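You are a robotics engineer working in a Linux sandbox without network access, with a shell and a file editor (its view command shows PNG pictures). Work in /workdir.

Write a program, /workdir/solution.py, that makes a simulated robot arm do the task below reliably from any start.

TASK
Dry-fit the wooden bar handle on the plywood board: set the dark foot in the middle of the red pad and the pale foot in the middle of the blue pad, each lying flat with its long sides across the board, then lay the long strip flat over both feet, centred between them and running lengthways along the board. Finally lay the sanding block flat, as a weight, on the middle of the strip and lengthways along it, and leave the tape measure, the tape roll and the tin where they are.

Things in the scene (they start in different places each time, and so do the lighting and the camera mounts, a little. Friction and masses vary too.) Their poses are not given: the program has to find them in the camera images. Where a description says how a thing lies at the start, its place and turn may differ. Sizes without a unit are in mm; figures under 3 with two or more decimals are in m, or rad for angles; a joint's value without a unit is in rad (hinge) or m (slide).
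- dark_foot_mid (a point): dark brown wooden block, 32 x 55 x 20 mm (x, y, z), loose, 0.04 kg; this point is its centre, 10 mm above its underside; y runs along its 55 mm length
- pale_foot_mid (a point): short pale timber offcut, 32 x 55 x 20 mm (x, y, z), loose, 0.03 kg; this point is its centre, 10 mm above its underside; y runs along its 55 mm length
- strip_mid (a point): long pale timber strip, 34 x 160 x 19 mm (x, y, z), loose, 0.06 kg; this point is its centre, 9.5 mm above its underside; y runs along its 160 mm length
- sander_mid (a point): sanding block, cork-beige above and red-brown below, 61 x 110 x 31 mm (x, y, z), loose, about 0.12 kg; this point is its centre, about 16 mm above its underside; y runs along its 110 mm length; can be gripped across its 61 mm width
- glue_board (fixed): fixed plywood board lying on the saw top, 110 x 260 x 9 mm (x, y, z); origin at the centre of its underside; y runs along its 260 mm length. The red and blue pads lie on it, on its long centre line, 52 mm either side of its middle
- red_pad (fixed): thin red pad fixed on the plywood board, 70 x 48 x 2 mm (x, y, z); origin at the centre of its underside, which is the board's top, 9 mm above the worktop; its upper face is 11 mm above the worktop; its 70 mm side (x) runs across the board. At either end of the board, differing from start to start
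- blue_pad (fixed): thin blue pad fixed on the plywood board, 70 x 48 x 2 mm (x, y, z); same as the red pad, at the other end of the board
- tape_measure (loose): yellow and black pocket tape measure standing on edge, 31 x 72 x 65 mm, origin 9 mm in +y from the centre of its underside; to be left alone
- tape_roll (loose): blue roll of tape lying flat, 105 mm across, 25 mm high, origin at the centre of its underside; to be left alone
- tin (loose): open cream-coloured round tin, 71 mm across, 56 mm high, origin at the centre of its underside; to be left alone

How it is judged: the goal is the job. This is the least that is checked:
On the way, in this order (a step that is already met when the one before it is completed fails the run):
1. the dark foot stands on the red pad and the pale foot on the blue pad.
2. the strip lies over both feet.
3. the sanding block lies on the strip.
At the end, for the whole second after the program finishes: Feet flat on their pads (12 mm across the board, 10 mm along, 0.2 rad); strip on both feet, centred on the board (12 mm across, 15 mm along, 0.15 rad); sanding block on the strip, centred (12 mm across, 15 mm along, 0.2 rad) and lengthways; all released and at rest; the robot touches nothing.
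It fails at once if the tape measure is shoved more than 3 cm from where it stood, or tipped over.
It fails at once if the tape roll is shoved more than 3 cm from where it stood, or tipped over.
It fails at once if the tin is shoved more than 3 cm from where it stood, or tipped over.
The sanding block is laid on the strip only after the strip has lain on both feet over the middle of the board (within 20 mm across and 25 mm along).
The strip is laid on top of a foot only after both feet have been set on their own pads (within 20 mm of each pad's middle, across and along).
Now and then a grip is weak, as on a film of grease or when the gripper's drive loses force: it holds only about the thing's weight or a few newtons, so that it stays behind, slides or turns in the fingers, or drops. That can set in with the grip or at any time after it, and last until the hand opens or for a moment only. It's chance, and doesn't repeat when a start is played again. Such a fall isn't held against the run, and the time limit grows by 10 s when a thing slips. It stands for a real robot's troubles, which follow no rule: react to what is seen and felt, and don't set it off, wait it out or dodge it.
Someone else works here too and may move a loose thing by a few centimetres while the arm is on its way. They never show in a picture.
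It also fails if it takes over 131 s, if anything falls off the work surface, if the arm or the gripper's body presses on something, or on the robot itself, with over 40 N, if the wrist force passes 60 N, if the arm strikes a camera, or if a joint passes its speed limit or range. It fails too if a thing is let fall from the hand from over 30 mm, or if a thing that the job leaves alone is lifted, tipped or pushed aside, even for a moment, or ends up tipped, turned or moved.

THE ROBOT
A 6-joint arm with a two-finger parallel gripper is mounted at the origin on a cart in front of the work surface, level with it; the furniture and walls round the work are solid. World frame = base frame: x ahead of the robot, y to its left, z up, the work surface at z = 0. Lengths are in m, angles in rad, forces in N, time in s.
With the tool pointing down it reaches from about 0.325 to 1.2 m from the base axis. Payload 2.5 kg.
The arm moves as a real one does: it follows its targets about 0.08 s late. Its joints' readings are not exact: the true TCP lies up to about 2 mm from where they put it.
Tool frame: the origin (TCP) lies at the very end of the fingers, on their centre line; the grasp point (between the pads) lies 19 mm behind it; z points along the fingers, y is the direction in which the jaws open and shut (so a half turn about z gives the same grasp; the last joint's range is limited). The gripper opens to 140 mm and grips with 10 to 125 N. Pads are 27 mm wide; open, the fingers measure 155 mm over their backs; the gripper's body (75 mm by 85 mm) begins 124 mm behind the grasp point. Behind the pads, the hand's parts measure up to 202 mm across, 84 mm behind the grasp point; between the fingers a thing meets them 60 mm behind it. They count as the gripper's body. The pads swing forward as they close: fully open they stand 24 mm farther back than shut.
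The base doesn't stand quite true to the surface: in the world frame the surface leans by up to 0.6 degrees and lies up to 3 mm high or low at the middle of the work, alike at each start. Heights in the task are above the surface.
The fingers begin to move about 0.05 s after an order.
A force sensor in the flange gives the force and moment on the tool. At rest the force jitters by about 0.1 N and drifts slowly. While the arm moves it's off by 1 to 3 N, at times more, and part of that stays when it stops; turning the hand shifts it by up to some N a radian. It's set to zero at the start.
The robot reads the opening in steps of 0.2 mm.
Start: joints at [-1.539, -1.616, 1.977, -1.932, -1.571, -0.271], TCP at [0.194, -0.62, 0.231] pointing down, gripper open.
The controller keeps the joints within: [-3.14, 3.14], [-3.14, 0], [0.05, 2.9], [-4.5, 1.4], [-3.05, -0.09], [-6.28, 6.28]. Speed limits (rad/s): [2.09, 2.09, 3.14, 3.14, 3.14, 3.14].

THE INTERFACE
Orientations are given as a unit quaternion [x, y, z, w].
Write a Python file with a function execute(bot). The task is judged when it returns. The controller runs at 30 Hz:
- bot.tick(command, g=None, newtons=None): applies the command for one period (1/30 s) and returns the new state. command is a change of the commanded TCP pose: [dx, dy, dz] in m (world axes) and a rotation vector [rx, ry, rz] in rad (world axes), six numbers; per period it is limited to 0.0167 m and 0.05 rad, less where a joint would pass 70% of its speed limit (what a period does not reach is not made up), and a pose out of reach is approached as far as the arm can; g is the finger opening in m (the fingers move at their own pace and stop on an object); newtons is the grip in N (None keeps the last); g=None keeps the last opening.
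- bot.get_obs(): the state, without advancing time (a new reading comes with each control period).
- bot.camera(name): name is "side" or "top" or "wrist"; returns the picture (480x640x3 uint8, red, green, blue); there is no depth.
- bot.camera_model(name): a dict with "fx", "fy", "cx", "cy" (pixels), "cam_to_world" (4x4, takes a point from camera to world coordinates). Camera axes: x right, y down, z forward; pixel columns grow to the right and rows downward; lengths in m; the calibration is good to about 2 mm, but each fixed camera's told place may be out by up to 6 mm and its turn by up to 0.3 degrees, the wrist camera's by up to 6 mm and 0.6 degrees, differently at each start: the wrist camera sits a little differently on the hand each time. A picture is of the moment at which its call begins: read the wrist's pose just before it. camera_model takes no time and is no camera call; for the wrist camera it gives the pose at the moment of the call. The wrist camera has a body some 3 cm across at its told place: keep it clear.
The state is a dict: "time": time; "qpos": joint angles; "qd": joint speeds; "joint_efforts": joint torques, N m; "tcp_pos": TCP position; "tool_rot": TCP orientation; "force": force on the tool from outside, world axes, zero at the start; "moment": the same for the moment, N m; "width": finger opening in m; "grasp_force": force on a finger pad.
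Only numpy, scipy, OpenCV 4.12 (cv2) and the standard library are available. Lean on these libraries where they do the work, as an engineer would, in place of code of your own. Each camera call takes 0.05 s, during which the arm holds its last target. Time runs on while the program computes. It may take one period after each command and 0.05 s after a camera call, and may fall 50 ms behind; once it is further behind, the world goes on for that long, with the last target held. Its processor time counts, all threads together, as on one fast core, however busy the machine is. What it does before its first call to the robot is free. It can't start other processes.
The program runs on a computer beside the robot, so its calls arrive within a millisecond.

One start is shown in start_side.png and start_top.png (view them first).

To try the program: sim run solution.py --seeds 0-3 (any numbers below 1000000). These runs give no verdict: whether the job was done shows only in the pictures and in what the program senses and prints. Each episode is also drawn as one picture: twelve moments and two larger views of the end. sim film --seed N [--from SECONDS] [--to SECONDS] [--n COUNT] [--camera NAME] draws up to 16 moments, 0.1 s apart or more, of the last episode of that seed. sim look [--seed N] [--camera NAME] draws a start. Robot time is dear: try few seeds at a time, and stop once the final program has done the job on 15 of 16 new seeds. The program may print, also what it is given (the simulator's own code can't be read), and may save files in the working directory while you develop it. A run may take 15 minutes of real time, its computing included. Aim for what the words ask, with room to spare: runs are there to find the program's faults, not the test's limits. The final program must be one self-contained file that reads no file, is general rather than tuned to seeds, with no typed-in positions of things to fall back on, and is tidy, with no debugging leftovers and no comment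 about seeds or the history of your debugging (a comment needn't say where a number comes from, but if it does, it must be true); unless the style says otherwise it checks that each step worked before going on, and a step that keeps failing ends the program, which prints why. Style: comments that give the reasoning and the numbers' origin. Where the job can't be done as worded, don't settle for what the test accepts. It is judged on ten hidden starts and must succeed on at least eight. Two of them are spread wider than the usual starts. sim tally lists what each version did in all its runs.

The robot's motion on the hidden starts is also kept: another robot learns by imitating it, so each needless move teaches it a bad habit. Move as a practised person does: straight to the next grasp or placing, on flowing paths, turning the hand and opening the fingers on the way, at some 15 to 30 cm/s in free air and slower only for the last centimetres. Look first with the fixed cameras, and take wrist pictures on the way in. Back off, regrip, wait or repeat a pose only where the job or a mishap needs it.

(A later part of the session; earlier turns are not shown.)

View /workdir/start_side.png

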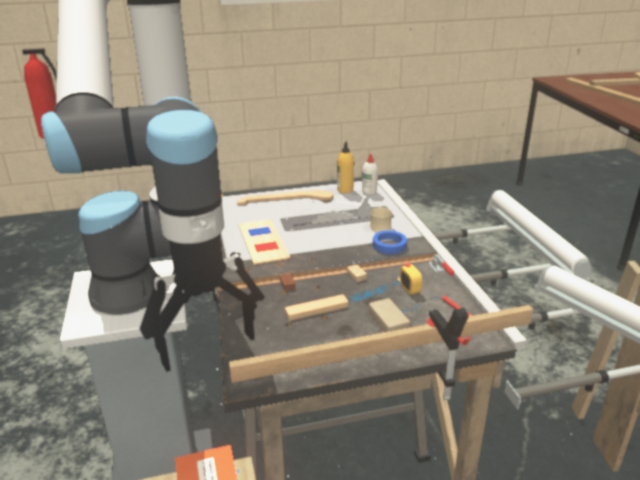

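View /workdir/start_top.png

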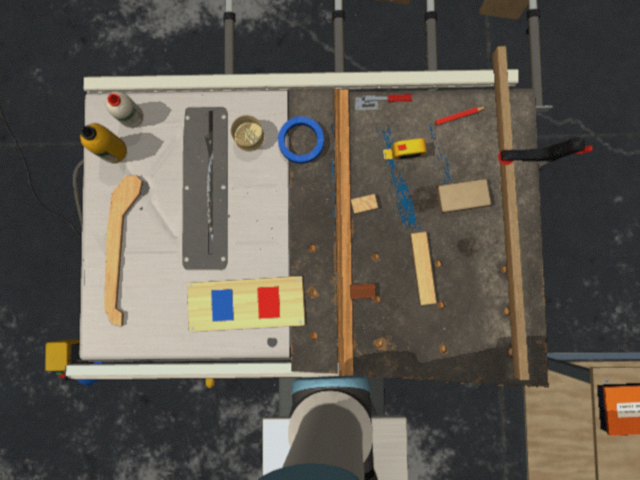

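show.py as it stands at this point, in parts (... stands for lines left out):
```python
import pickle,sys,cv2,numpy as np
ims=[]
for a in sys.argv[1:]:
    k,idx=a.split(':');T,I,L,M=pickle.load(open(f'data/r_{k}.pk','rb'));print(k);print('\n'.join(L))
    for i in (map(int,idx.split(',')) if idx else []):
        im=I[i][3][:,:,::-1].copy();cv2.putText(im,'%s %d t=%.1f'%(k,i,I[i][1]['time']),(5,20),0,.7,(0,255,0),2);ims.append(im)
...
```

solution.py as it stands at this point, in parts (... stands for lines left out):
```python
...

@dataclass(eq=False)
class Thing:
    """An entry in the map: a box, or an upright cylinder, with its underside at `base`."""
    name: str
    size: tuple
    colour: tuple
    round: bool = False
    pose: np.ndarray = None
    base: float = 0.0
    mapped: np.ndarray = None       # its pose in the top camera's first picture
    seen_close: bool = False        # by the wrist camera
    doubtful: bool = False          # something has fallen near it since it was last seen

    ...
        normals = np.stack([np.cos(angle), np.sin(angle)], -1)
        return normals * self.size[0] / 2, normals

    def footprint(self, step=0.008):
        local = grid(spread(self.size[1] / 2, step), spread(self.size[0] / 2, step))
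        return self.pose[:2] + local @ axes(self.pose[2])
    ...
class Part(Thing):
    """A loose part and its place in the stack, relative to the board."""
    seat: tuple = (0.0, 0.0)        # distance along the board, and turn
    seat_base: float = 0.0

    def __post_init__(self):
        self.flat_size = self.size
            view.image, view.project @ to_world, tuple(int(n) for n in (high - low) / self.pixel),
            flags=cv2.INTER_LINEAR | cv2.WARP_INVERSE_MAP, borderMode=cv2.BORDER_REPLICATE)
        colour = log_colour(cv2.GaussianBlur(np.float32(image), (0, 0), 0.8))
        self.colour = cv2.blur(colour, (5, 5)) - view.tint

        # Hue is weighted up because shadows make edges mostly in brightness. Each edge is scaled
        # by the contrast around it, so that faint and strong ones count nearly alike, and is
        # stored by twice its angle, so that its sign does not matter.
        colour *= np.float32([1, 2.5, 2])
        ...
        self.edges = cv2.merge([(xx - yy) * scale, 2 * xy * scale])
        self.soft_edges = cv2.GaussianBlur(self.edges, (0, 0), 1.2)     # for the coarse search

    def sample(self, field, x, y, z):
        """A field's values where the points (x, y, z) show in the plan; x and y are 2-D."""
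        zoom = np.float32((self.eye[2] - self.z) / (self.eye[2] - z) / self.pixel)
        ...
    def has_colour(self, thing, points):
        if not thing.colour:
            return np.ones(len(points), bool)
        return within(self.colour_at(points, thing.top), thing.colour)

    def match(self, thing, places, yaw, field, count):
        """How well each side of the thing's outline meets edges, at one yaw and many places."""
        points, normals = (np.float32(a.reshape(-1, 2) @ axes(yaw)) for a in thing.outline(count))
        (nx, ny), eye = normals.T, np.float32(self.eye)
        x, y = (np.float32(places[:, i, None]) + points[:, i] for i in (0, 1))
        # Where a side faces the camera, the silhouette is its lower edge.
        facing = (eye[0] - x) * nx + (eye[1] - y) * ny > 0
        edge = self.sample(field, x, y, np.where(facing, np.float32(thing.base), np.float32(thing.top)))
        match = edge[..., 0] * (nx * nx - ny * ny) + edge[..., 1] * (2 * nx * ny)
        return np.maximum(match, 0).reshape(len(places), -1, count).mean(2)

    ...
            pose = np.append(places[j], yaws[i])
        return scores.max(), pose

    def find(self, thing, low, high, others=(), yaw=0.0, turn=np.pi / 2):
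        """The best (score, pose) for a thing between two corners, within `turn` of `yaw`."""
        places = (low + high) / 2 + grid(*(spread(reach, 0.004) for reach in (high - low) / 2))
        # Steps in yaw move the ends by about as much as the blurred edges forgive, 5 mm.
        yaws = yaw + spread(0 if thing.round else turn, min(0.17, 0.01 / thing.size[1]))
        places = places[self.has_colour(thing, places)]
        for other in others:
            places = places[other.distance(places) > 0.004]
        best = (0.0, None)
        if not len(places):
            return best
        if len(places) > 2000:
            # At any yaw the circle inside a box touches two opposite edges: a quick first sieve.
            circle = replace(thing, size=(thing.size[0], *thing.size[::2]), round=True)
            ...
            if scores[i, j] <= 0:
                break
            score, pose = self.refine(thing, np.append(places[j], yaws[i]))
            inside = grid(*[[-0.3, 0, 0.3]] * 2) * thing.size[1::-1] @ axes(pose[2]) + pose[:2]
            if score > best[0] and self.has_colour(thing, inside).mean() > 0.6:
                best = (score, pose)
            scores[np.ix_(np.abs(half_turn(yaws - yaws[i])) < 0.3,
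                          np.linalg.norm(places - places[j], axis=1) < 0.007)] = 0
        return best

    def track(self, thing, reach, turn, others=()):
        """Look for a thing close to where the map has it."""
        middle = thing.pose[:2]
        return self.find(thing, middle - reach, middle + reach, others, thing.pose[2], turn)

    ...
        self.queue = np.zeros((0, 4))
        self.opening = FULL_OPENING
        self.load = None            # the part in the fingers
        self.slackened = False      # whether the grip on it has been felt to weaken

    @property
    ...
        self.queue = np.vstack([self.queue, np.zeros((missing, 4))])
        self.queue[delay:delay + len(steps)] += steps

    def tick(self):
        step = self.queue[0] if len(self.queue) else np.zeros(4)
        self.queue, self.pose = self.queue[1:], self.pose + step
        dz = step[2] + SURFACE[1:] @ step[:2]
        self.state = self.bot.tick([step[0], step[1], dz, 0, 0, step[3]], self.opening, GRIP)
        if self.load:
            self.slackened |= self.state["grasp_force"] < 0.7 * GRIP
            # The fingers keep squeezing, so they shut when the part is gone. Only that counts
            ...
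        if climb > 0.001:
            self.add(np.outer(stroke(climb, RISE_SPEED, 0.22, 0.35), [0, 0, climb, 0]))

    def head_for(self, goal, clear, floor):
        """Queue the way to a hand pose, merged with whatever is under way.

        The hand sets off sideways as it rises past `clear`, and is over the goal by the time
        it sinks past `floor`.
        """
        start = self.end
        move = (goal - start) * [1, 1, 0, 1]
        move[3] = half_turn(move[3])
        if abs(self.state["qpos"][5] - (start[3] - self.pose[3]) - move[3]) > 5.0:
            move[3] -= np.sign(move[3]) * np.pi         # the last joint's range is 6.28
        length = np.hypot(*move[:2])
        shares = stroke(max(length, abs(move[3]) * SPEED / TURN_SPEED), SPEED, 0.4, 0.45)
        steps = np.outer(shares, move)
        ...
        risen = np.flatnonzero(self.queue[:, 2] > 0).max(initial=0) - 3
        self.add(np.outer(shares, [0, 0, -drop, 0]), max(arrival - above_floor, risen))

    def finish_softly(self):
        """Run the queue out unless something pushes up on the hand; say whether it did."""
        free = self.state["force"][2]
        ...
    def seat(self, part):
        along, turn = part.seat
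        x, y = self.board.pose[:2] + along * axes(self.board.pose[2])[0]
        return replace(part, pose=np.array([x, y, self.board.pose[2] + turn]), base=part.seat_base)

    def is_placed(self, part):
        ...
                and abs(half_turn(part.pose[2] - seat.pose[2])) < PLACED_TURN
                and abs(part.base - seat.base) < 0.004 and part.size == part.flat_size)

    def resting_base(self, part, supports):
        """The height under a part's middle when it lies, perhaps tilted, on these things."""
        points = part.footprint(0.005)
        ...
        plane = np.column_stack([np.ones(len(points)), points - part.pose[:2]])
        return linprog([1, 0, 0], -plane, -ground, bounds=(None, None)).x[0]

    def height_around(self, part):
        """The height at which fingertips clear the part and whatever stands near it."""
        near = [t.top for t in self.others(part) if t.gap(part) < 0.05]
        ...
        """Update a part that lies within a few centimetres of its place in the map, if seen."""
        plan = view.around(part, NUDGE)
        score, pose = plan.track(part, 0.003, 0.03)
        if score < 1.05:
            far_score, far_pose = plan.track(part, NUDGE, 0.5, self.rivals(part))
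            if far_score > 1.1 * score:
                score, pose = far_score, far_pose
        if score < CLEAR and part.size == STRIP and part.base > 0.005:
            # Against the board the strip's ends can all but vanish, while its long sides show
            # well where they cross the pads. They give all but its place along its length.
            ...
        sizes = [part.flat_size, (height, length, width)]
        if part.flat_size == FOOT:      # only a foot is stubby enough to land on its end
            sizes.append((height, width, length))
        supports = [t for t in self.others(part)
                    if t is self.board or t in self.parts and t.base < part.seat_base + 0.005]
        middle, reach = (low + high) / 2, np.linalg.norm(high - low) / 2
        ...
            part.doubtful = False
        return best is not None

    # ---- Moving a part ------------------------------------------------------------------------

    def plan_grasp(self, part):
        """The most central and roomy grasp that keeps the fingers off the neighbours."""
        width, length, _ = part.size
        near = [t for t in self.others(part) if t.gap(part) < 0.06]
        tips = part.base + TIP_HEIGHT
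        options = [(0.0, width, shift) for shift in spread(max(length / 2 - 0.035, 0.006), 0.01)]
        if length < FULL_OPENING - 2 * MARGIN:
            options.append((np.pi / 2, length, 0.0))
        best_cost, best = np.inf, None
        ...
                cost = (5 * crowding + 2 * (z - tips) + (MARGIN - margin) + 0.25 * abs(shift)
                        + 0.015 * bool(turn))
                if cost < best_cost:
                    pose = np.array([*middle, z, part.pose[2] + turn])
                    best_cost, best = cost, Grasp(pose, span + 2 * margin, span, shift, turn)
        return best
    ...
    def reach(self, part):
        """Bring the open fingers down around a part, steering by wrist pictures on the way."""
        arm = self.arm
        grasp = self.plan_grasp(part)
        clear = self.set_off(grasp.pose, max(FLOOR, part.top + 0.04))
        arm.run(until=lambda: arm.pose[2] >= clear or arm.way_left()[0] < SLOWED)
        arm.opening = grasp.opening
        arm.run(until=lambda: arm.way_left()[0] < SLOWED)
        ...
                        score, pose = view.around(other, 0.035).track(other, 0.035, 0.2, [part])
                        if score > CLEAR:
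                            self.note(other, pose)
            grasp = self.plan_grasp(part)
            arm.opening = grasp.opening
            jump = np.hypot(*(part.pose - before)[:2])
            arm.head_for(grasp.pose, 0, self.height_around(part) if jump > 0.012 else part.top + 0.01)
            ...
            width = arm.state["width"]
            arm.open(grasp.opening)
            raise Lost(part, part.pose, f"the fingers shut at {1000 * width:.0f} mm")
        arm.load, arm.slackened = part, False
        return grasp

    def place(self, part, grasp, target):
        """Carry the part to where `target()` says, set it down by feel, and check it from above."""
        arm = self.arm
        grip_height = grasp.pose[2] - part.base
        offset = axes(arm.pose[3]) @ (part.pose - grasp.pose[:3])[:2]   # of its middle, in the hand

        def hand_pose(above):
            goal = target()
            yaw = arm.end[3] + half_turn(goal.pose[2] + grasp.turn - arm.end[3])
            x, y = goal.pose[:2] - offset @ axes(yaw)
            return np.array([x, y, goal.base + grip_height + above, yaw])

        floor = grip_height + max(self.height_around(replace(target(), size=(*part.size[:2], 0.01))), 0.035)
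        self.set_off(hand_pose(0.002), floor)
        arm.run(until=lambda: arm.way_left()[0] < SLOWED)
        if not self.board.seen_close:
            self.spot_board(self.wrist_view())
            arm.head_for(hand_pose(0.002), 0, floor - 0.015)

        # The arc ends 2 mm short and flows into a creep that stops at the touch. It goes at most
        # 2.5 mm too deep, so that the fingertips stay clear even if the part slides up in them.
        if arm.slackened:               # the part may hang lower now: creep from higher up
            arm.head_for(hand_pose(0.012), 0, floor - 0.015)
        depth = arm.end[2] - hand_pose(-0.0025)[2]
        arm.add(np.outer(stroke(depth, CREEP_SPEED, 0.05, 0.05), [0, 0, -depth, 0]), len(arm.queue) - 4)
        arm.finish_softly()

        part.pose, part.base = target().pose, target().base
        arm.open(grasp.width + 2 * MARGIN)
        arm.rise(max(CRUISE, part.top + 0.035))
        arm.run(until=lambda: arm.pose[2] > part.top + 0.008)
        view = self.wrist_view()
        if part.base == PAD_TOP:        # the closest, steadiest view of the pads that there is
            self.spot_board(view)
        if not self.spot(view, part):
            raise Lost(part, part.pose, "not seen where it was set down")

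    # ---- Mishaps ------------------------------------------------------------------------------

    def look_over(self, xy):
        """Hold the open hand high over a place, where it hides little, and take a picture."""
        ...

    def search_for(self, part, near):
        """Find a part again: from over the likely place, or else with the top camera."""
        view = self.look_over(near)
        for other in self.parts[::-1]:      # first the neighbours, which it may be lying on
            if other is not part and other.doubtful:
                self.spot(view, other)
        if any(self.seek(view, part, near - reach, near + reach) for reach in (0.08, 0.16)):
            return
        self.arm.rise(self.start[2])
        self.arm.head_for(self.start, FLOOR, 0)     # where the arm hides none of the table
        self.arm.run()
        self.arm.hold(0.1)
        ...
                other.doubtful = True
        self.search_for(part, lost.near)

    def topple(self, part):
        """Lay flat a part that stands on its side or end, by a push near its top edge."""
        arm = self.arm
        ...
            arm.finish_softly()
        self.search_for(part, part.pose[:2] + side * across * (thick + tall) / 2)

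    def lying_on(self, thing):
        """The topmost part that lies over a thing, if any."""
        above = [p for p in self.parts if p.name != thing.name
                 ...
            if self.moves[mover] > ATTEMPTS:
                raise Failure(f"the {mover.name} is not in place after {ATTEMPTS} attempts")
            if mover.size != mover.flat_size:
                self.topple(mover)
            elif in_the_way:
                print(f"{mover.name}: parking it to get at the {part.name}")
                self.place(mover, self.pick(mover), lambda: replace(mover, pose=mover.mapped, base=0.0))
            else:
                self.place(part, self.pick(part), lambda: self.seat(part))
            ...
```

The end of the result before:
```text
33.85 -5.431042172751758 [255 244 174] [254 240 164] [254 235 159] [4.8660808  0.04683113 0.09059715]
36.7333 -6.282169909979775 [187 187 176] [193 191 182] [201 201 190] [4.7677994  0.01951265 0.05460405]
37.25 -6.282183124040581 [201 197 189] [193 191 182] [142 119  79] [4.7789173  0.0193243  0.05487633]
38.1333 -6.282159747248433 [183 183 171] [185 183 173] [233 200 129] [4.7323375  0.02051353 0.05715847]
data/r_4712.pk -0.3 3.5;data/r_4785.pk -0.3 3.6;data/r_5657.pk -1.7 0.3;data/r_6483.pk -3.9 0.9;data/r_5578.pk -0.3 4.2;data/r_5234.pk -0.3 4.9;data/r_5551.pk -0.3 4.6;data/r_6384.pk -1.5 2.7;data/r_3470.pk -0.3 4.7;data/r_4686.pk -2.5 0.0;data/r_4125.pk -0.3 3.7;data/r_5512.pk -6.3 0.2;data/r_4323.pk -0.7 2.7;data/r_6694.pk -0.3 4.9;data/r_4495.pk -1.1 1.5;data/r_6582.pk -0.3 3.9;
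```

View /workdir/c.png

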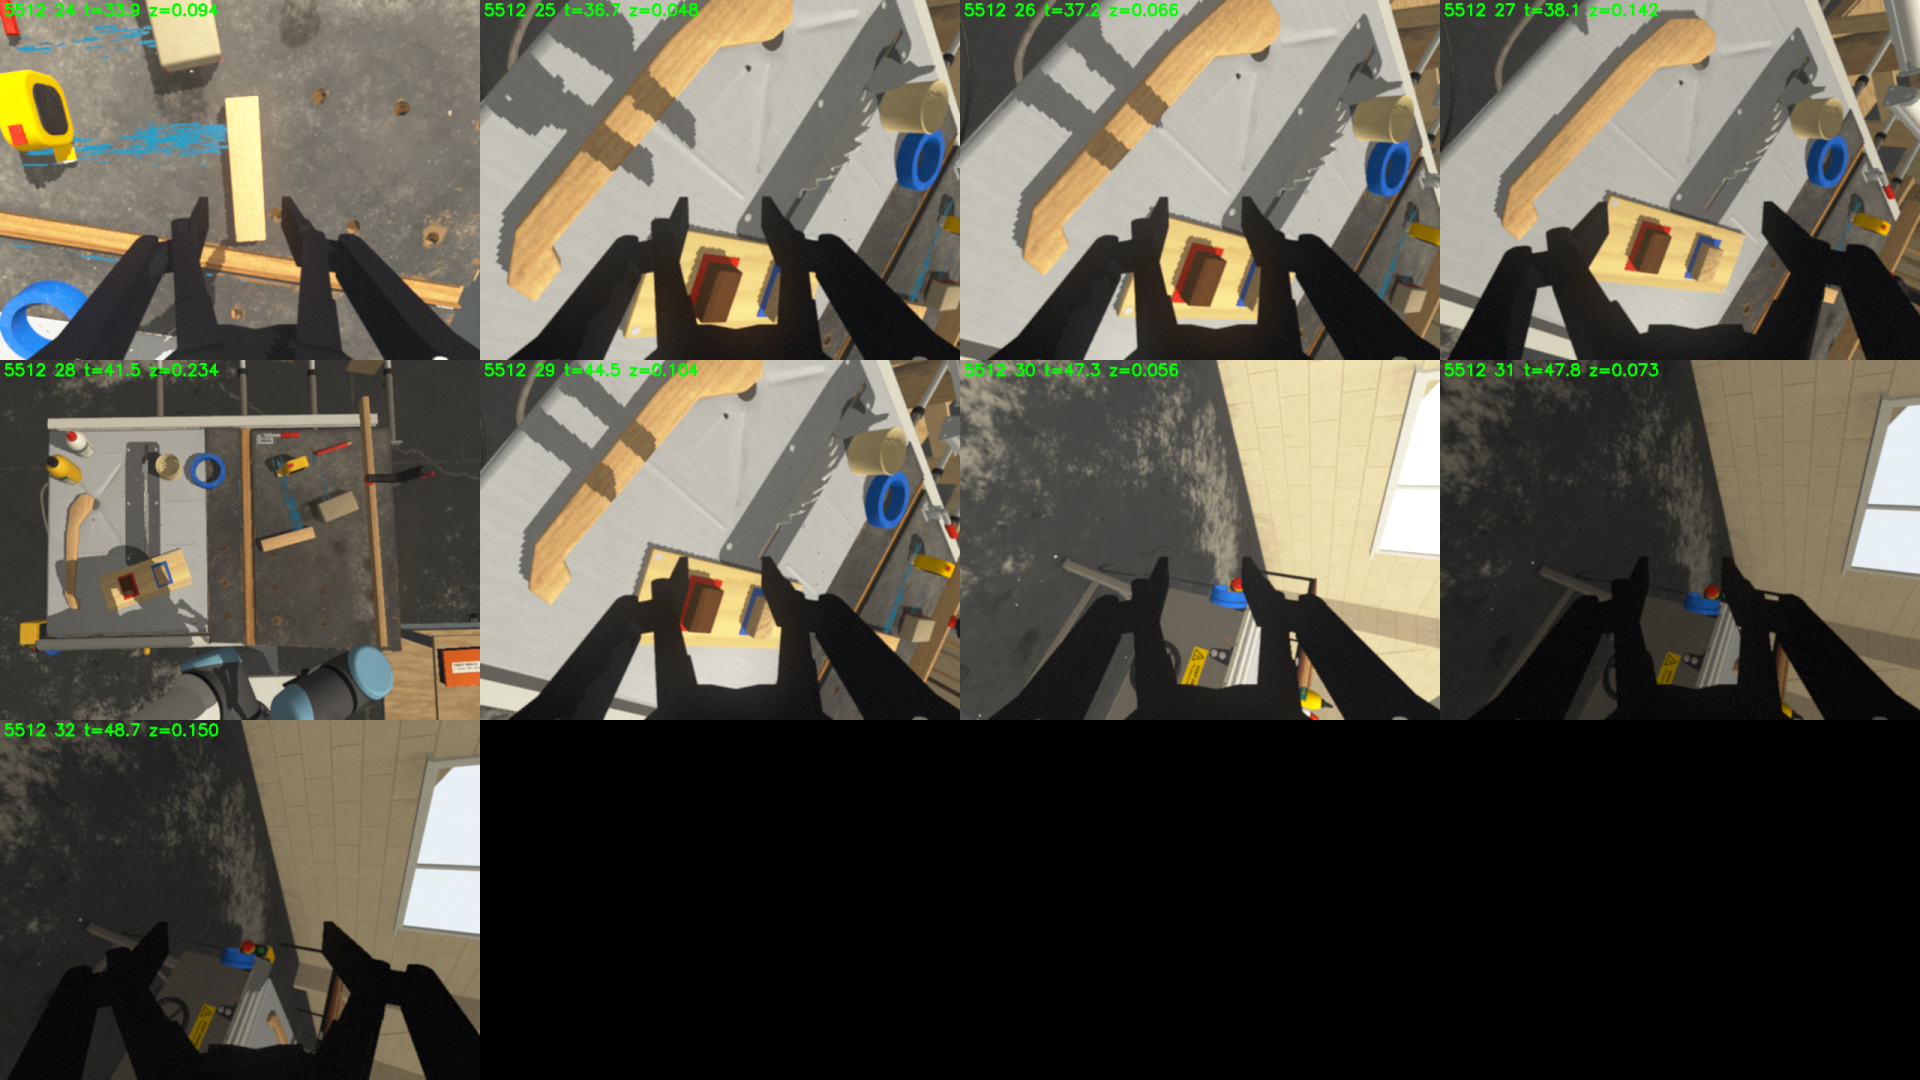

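```bash
cd /workdir; python3 - <<'E'
exec(open('ed.py').read())
# --- yaw handling
between("        start = self.end\n        move = (goal","        length = np.hypot",'''        start = self.end
        move = (goal - start) * [1, 1, 0, 1]
        move[3] = (move[3] + np.pi) % (2 * np.pi) - np.pi if False else move[3]
''')
rep("        move[3] = (move[3] + np.pi) % (2 * np.pi) - np.pi if False else move[3]\n","")
rep('''    def head_for(self''','''    def nearest_yaw(self, yaw):
        return self.end[3] + half_turn(yaw - self.end[3])

    def reachable_yaw(self, xy, yaw):
        """The nearest equivalent yaw that leaves the last joint (+-6.28) room for corrections."""
        yaw = self.nearest_yaw(yaw)
        base_turn = np.arctan2(xy[1], xy[0]) - np.arctan2(self.pose[1], self.pose[0])
        joint = self.state["qpos"][5] + base_turn - (yaw - self.pose[3])
        return yaw + np.sign(joint) * np.pi * (abs(joint) > 5.3)

    def head_for(self''')
between("    def tick(self):","        if self.load:",'''    def tick(self, lean=0.0):
        """One period of the queue; `lean` adds a turn about the tool's x axis."""
        step = self.queue[0] if len(self.queue) else np.zeros(4)
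        self.queue, self.pose = self.queue[1:], self.pose + step
        shift = step[:3] + [0, 0, SURFACE[1:] @ step[:2]]
        turn = [*(lean * axes(self.pose[3])[0]), step[3]]
        self.state = self.bot.tick([*shift, *turn], self.opening, GRIP)
        # Running 0.08 s late at full speed puts the arm 3 cm behind, never twice that.
        if np.linalg.norm(self.state["tcp_pos"] - self.pose[:3]) > 0.06:
            raise Failure("the arm is not following its targets")
''')
rep('''    def finish_softly(self):''','''    def lean(self, angle, shift):
        """Turn about the tool's x axis while the fingertips move by `shift` (x, y, z)."""
        shares = stroke(angle, 0.8, 0.3, 0.3)
        self.add(np.outer(shares, [*shift, 0]))
        for share in shares:
            self.tick(share * angle)

    def finish_softly(self):''')
rep('''        grasp = self.plan_grasp(part)
        clear = self.set_off(grasp.pose,''','''        grasp = self.plan_grasp(part)
        grasp.pose[3] = arm.reachable_yaw(grasp.pose[:2], grasp.pose[3])
        clear = self.set_off(grasp.pose,''')
rep("pose = np.array([*middle, z, part.pose[2] + turn])","pose = np.array([*middle, z, self.arm.nearest_yaw(part.pose[2] + turn)])")
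rep("self.arm.head_for(self.start, FLOOR, 0) ","self.arm.head_for(np.append(self.start[:3], self.arm.end[3] - 0), FLOOR, 0) ")

# --- tilt, candidates, known edges
rep('''    base: float = 0.0
''','''    base: float = 0.0
    slope: tuple = (0.0, 0.0)       # of its underside, along x and y, if it leans on something
''')
rep('"""An entry in the map: a box, or an upright cylinder, with its underside at `base`."""','"""An entry in the map: a box or an upright cylinder, the middle of its underside at `base`."""')
rep('''    def footprint(self''','''    def rims(self, yaw, count):
        """The outline in space: lower and upper points (x, y from the middle; z) and normals."""
        points, normals = (a.reshape(-1, 2) @ axes(yaw) for a in self.outline(count))
        up = np.array([-self.slope[0], -self.slope[1], 1]) / np.sqrt(1 + np.dot(self.slope, self.slope))
        # The points turned by the least rotation that takes the vertical to `up`.
        dip = points @ up[:2]
        middle = np.column_stack([points - np.outer(dip / (1 + up[2]), up[:2]), self.base + self.size[2] / 2 - dip])
        half = up * self.size[2] / 2
        return np.float32(middle - half), np.float32(middle + half), np.float32(normals)

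    def footprint(self''')
between("        points, normals = (np.float32(a.reshape","        match = edge[",'''        lower, upper, normals = thing.rims(yaw, count)
        (nx, ny), x, y = normals.T, np.float32(places[:, :1]), np.float32(places[:, 1:])
        # Where a side faces the camera, the silhouette is its lower edge.
        eye = np.float32(self.eye)
        facing = (eye[0] - x - upper[:, 0]) * nx + (eye[1] - y - upper[:, 1]) * ny > 0
        dx, dy, z = (np.where(facing, lower[:, i], upper[:, i]) for i in range(3))
        edge = self.sample(field, x + dx, y + dy, z)
''')
between("    def sample(self","        n = 30000",'''    def pixels(self, x, y, z):
        """The column and row at which points show in the plan."""
        zoom = np.float32((self.eye[2] - self.z) / self.pixel) / np.float32(np.float32(self.eye[2]) - z)
        return [(np.float32(a) - np.float32(eye)) * zoom + np.float32((eye - low) / self.pixel)
                for a, eye, low in zip((x, y), self.eye, self.low)]

    def ignore(self, things):
        """Fade the edges of known things, so that they are not taken for another's."""
        known = np.zeros(self.edges.shape[:2], np.uint8)
        for thing in things:
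            for rim in thing.rims(thing.pose[2], 8)[isinstance(thing, Board):2]:
                line = np.column_stack(self.pixels(*(rim + [*thing.pose[:2], 0]).T))
                cv2.polylines(known, np.int32(line.round()).reshape(-1, 8, 2), False, 1, 4)
        self.edges[known > 0] *= 0.2
        self.soft_edges = cv2.GaussianBlur(self.edges, (0, 0), 1.2)

    def sample(self, field, x, y, z):
        """A field's values where the points (x, y, z) show in the plan; x and y are 2-D."""
        column, row = self.pixels(x, y, z)
''')
rep('''        return within(self.colour_at(points, thing.top), thing.colour)
''','''        colours = self.colour_at(points, thing.top)
        burnt_out = (colours[:, 0] > self.white) & (thing.colour in (PALE_WOOD, CORK))
        return within(colours, thing.colour) | burnt_out
''')
rep('''- view.tint

''','''- view.tint
        self.white = np.log(245) - view.tint[0]     # above this, overexposure takes the hue away

''')
between("    def find(self","        places = (low + high)",'''    def candidates(self, thing, low, high, others=(), yaw=0.0, turn=np.pi / 2):
        """Likely (score, pose) pairs for a thing between two corners, within `turn` of `yaw`."""
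''')
rep('''        best = (0.0, None)
        if not len(places):
            return best
''','''        if not len(places):
            return
''')
between("            inside = grid(","    def track(",'''            inside = grid(*[[-0.3, 0, 0.3]] * 2) * thing.size[1::-1] @ axes(pose[2]) + pose[:2]
            if self.has_colour(thing, inside).mean() > 0.6:
                yield score, pose
            scores[np.ix_(np.abs(half_turn(yaws - yaws[i])) < 0.3,
                          np.linalg.norm(places - places[j], axis=1) < 0.007)] = 0

    def find(self, *args, **kwargs):
        return max(self.candidates(*args, **kwargs), key=lambda c: c[0], default=(0.0, None))

''')
between("    def resting_base(","    def height_around",'''    def at_rest(self, part, supports):
        """The part as it would lie, perhaps leaning, if let down on these things."""
        points = part.footprint(0.005)
        ground = np.zeros(len(points))
        for thing in supports:
            ground = np.maximum(ground, thing.top * (thing.distance(points) < -0.002))
        # Of the planes that clear the ground everywhere, the lowest under its middle.
        terms = np.column_stack([np.ones(len(points)), points - part.pose[:2]])
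        base, *slope = linprog([1, 0, 0], -terms, -ground, bounds=(None, None)).x
        return replace(part, base=base, slope=tuple(slope))

''')
between("        supports = [t for t in self.others(part)","    # ---- Moving a part",'''        supports = [t for t in self.others(part) if t not in self.bystanders]
        plan.ignore(supports)
        middle, reach = (low + high) / 2, np.linalg.norm(high - low) / 2
        levels = {0.0} | {round(t.top, 2) for t in supports if t.distance(middle) < reach}
        best_score, best = (LIKELY + CLEAR) / 2, None   # wood grain alone can reach LIKELY
        for size in sizes:
            for level in levels:
                guess = replace(part, size=size, base=level, slope=(0.0, 0.0))
                for score, pose in plan.candidates(guess, low, high, self.rivals(guess)):
                    if score < 0.8 * LIKELY:
                        continue
                    # Its height decides where it is along the line of sight, and where it is
                    # decides what it rests on, so each is put right in turn.
                    lying = replace(guess, pose=pose)
                    for _ in range(2):
                        seen_top, lying = lying.top, self.at_rest(lying, supports)
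                        zoom = (view.eye[2] - lying.top) / (view.eye[2] - seen_top)
                        lying.pose = np.append(view.eye[:2] + zoom * (lying.pose - view.eye)[:2], pose[2])
                    score, lying.pose = plan.track(lying, 0.008, 0.06)
                    score *= 1.0 if size == part.flat_size else 0.9     # most falls end flat
                    if score > best_score:
                        best_score, best = score, lying
            if best_score > 1.0:
                break
        if best:
            part.size, part.base, part.slope = best.size, best.base, best.slope
            part.pose, part.doubtful = best.pose, False
        return best is not None

''')
rep('''        if score < 1.05:
            far_score''','''        if score < 1.05:
            plan.ignore([t for t in self.others(part) if t.seen_close and t is not self.board and False] or [self.board])
            far_score''')
rep("plan.ignore([t for t in self.others(part) if t.seen_close and t is not self.board and False] or [self.board])","plan.ignore([self.board])")
rep("if score < CLEAR and part.size == STRIP and part.base > 0.005:","if score < CLEAR and part.size == STRIP and self.is_placed(part):")
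rep("self.board.pose[2] + turn]), base=part.seat_base)","self.board.pose[2] + turn]), base=part.seat_base,\n                       size=part.flat_size, slope=(0.0, 0.0))")
rep('''        view = self.look_over(near)
''','''        view = self.look_over(near)
        if self.board.distance(near) < 0.05:
            self.spot_board(view)
''')
rep("arm.load, arm.slackened = part, False","arm.load, arm.askew = part, np.hypot(*part.slope) > 0.03")
s=s.replace("self.slackened = False      # whether the grip on it has been felt to weaken","self.askew = False          # it may hang low: taken leaning, or the grip has weakened").replace(".slackened",".askew")

between("    def place(self","        floor = grip_height",'''    def carry(self, part, grasp, target, above):
        """Queue the way to `above` over `target()`, and return the hand pose for any height."""
''')
between("    def carry(self","    # ---- Mishaps",'''    def place(self, part, grasp, target):
        """Carry the part to where `target()` says, set it down by feel, and check it from above."""
        arm = self.arm
        grip_height = grasp.pose[2] - part.base
        offset = axes(arm.pose[3]) @ (part.pose[:2] - arm.pose[:2])     # of its middle, in the hand
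        yaw = arm.reachable_yaw(target().pose[:2], target().pose[2] + grasp.turn)

        def hand_pose(above):
            goal = target()
            turned = yaw + half_turn(goal.pose[2] + grasp.turn - yaw)
            x, y = goal.pose[:2] - offset @ axes(turned)
            return np.array([x, y, goal.base + grip_height + above, turned])

        floor = grip_height + self.height_around(target()) + 0.02 * arm.askew
        self.set_off(hand_pose(0.002), floor)
        arm.run(until=lambda: arm.way_left()[0] < SLOWED)
        if not self.board.seen_close:
            self.spot_board(self.wrist_view())
            arm.head_for(hand_pose(0.002), 0, floor - 0.015)

        # The arc ends 2 mm short and flows into a creep that stops at the touch. It goes at most
        # 2.5 mm too deep, so that the fingertips stay clear even if the part slides up in them.
        if arm.askew:
            arm.head_for(hand_pose(0.012), 0, floor - 0.015)
        depth = arm.end[2] - hand_pose(-0.0025)[2]
        arm.add(np.outer(stroke(depth, CREEP_SPEED, 0.05, 0.05), [0, 0, -depth, 0]), len(arm.queue) - 4)
        arm.finish_softly()

        part.pose, part.base, part.slope = target().pose, target().base, (0.0, 0.0)
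        arm.open(grasp.width + 2 * MARGIN)
        arm.rise(max(CRUISE, part.top + 0.035))
        arm.run(until=lambda: arm.pose[2] > part.top + 0.008)
        view = self.wrist_view()
        if part.base == PAD_TOP:        # the closest, steadiest view of the pads that there is
            self.spot_board(view)
        if not self.spot(view, part):
            raise Lost(part, part.pose, "not seen where it was set down")

''')
rep("        tips = part.base + TIP_HEIGHT\n","        # A part on its side is taken by its top, which leaves room to lean it over.\n        tips = part.base + TIP_HEIGHT if part.size == part.flat_size else part.top - 0.012\n")
rep("        if length < FULL_OPENING - 2 * MARGIN:","        if length < FULL_OPENING - 2 * MARGIN and part.size == part.flat_size:")
between("    def topple(","    def lying_on",'''    def lay_flat(self, part):
        """Take a part that stands on its side or end to a free spot, lean it over and let go.

        Each part is past its balance at a lean of 32 degrees or less.
        """
        arm, lean = self.arm, np.radians(43)
        grasp = self.pick(part)
        thick, _, tall = part.size
        sides = (1, -1)                 # leaning to the hand's left or right
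        if part.flat_size == SANDER:    # its red face must go down
            plan = self.wrist_view().around(part, 0)
            edge = grid(spread(0.04, 0.01), [0.38 * thick])
            sides = [max(sides, key=lambda side: plan.colour_at(
                part.pose[:2] + side * edge @ axes(arm.pose[3]), part.top)[:, 1].mean())]

        def cost(choice):
            xy, yaw, side = choice
            way = side * axes(yaw)[1]
            # What the leaning hand and the falling part cover, and where the wrist then is.
            swept = Thing("hand", (0.17, max(part.size[1], 0.05), 0), None, pose=np.append(xy + 0.06 * way, yaw))
            room = min(t.gap(swept) for t in self.others(part))
            wrist = xy + 0.2 * way
            outside = np.maximum(np.abs(wrist - [0.6, 0.0]) - [0.2, 0.35], 0).sum()
            return (10 * (max(0.015 - room, 0) + outside)
                    + np.linalg.norm(xy - arm.pose[:2]) + 0.1 * abs(yaw - arm.pose[3]))

        spots = [p.mapped[:2] for p in self.parts] + [part.pose[:2]]
        yaws = {arm.reachable_yaw(arm.pose[:2], arm.pose[3] + turn) for turn in spread(1.5, 0.4)}
        xy, yaw, side = min(((xy, yaw, side) for xy in spots for yaw in yaws for side in sides), key=cost)
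        way = side * axes(yaw)[1]
        grip_height = grasp.pose[2] - part.base
        self.set_off(np.array([*xy, grip_height + 0.02, yaw]), grip_height + FLOOR)
        arm.run()
        # Leant over, its lower edge ends 3 mm above the table.
        low = grip_height * np.cos(lean) + thick / 2 * np.sin(lean) + 0.003
        arm.lean(-side * lean, [0, 0, low - arm.pose[2]])
        arm.load, arm.opening = None, thick + 0.005
        arm.hold(0.25)
        back = 0.04 * np.array([*(np.sin(lean) * way), np.cos(lean), 0])    # along the fingers
        arm.add(np.outer(stroke(0.04, 0.1, 0.2, 0.2), back))
        arm.run()
        arm.lean(side * lean, [0, 0, LOOKOUT - arm.pose[2]])
        self.search_for(part, xy + way * 0.01)

''')
rep("self.topple(mover)","self.lay_flat(mover)")
rep("lambda: replace(mover, pose=mover.mapped, base=0.0)","lambda: replace(mover, pose=mover.mapped, base=0.0, slope=(0.0, 0.0))")
rep("np.append(self.start[:3], self.arm.end[3] - 0)","np.append(self.start[:3], self.arm.reachable_yaw(self.start[:2], self.arm.end[3]))")
save()
E
cat > t6.py <<'E'
import pickle,cv2,numpy as np,time,sys,solution as S
class B:
    def __init__(s,I):s.I=I;s.k=0
    def get_obs(s):return s.I[s.k][1]
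    def camera_model(s,n):return s.I[s.k][2]
    def camera(s,n):s.k+=1;return s.I[s.k-1][3]
ims=[]
ot=S.Plan.track;SC=[]
def tr(s,th,*a):
    r=ot(s,th,*a);SC.append((round(float(r[0]),2),int(th.size[2]*1e3)));return r
S.Plan.track=tr
for a in sys.argv[1:]:
  k,pi,idx=a.split(':');T,I,L,M=pickle.load(open(f'data/r_{k}.pk','rb'))
  for i in map(int,idx.split(',')):
    b=B(I);j=S.Job(b);j.map_table();b.k=i;v=j.wrist_view();j.spot_board(v);part=j.parts[int(pi)]
    for p in j.parts[:int(pi)]: p.pose,p.base=j.seat(p).pose,p.seat_base
    near=I[i][1]['tcp_pos'][:2];SC.clear();t=time.process_time();ok=j.seek(v,part,near-.08,near+.08)
    print(k,i,ok,part.size,round(part.base,3),np.round(part.slope,2),'%.2fs'%(time.process_time()-t),sorted(SC)[::-1][:7])
    im=v.image[:,:,::-1].copy()
    for r in part.rims(part.pose[2],14)[:2]:
        q=(r+[*part.pose[:2],0]-v.eye)@v.project.T
        for u in q[:,:2]/q[:,2:]: cv2.circle(im,tuple(int(round(a)) for a in u),0,(0,255,0),-1)
    ims.append(im[100:420,160:480])
while len(ims)%5:ims.append(ims[0]*0)
cv2.imwrite('a.png',np.vstack([np.hstack(ims[i:i+5]) for i in range(0,len(ims),5)]))
E
OMP_NUM_THREADS=1 python3 t6.py 4785:1:11,12,13,15 5234:2:17,21,26,19,25 5512:1:13,18,19,20,14,17
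```

View /workdir/a.png

```text
4785 11 True (0.02, 0.055, 0.032) -0.0 [0. 0.] 0.29s [(1.39, 32), (1.39, 32), (1.39, 32), (1.39, 32), (1.39, 32), (0.92, 32), (0.67, 20)]
4785 12 True (0.02, 0.055, 0.032) -0.0 [0. 0.] 0.34s [(1.39, 32), (1.39, 32), (1.39, 32), (1.39, 32), (0.69, 20), (0.69, 20), (0.66, 20)]
4785 13 True (0.02, 0.055, 0.032) -0.0 [0. 0.] 0.26s [(1.34, 32), (1.34, 32), (1.34, 32), (1.34, 32), (1.34, 32), (0.77, 20), (0.76, 20)]
4785 15 True (0.02, 0.055, 0.032) -0.0 [0. 0.] 0.29s [(1.3, 32), (1.29, 32), (1.29, 32), (0.65, 32), (0.59, 20), (0.59, 20), (0.59, 20)]
5234 17 True (0.034, 0.16, 0.019) 0.022 [0.04 0.27] 0.22s [(1.03, 19), (1.03, 19), (1.03, 19), (1.03, 19), (1.03, 19), (1.01, 19), (0.69, 19)]
5234 21 True (0.034, 0.16, 0.019) 0.02 [0.02 0.25] 0.40s [(0.94, 19), (0.94, 19), (0.93, 19), (0.93, 19), (0.93, 19), (0.92, 19), (0.92, 19)]
5234 26 True (0.034, 0.16, 0.019) 0.022 [0.01 0.27] 0.36s [(0.96, 19), (0.96, 19), (0.95, 19), (0.75, 19), (0.75, 19), (0.72, 19), (0.61, 34)]
5234 19 True (0.034, 0.16, 0.019) 0.022 [0.03 0.27] 0.40s [(0.94, 19), (0.94, 19), (0.93, 19), (0.93, 19), (0.65, 34), (0.65, 34), (0.64, 34)]
5234 25 False (0.034, 0.16, 0.019) 0.0 [0. 0.] 0.29s [(0.52, 19), (0.52, 19), (0.49, 34), (0.48, 19), (0.45, 34), (0.44, 34), (0.41, 34)]
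5512 13 True (0.032, 0.055, 0.02) 0.011 [0. 0.] 0.49s [(0.71, 55), (0.71, 55), (0.71, 55), (0.71, 55), (0.71, 55), (0.71, 55), (0.71, 55)]
5512 18 False (0.032, 0.055, 0.02) 0.0 [0. 0.] 0.35s [(0.64, 20), (0.61, 32), (0.58, 55), (0.57, 55), (0.57, 32), (0.56, 55), (0.56, 20)]
5512 19 True (0.032, 0.055, 0.02) 0.011 [0. 0.] 0.29s [(0.74, 20), (0.73, 20), (0.68, 32), (0.68, 32), (0.68, 32), (0.67, 55), (0.67, 32)]
5512 20 True (0.032, 0.055, 0.02) 0.011 [0. 0.] 0.34s [(0.9, 20), (0.9, 20), (0.9, 20), (0.86, 20), (0.8, 20), (0.78, 20), (0.62, 55)]
5512 14 False (0.032, 0.055, 0.02) 0.0 [0. 0.] 0.45s [(0.64, 20), (0.64, 20), (0.63, 20), (0.62, 55), (0.62, 20), (0.58, 55), (0.58, 55)]
5512 17 True (0.032, 0.055, 0.02) 0.011 [0. 0.] 0.42s [(0.75, 20), (0.67, 20), (0.63, 32), (0.63, 32), (0.6, 55), (0.6, 55), (0.6, 55)]
```

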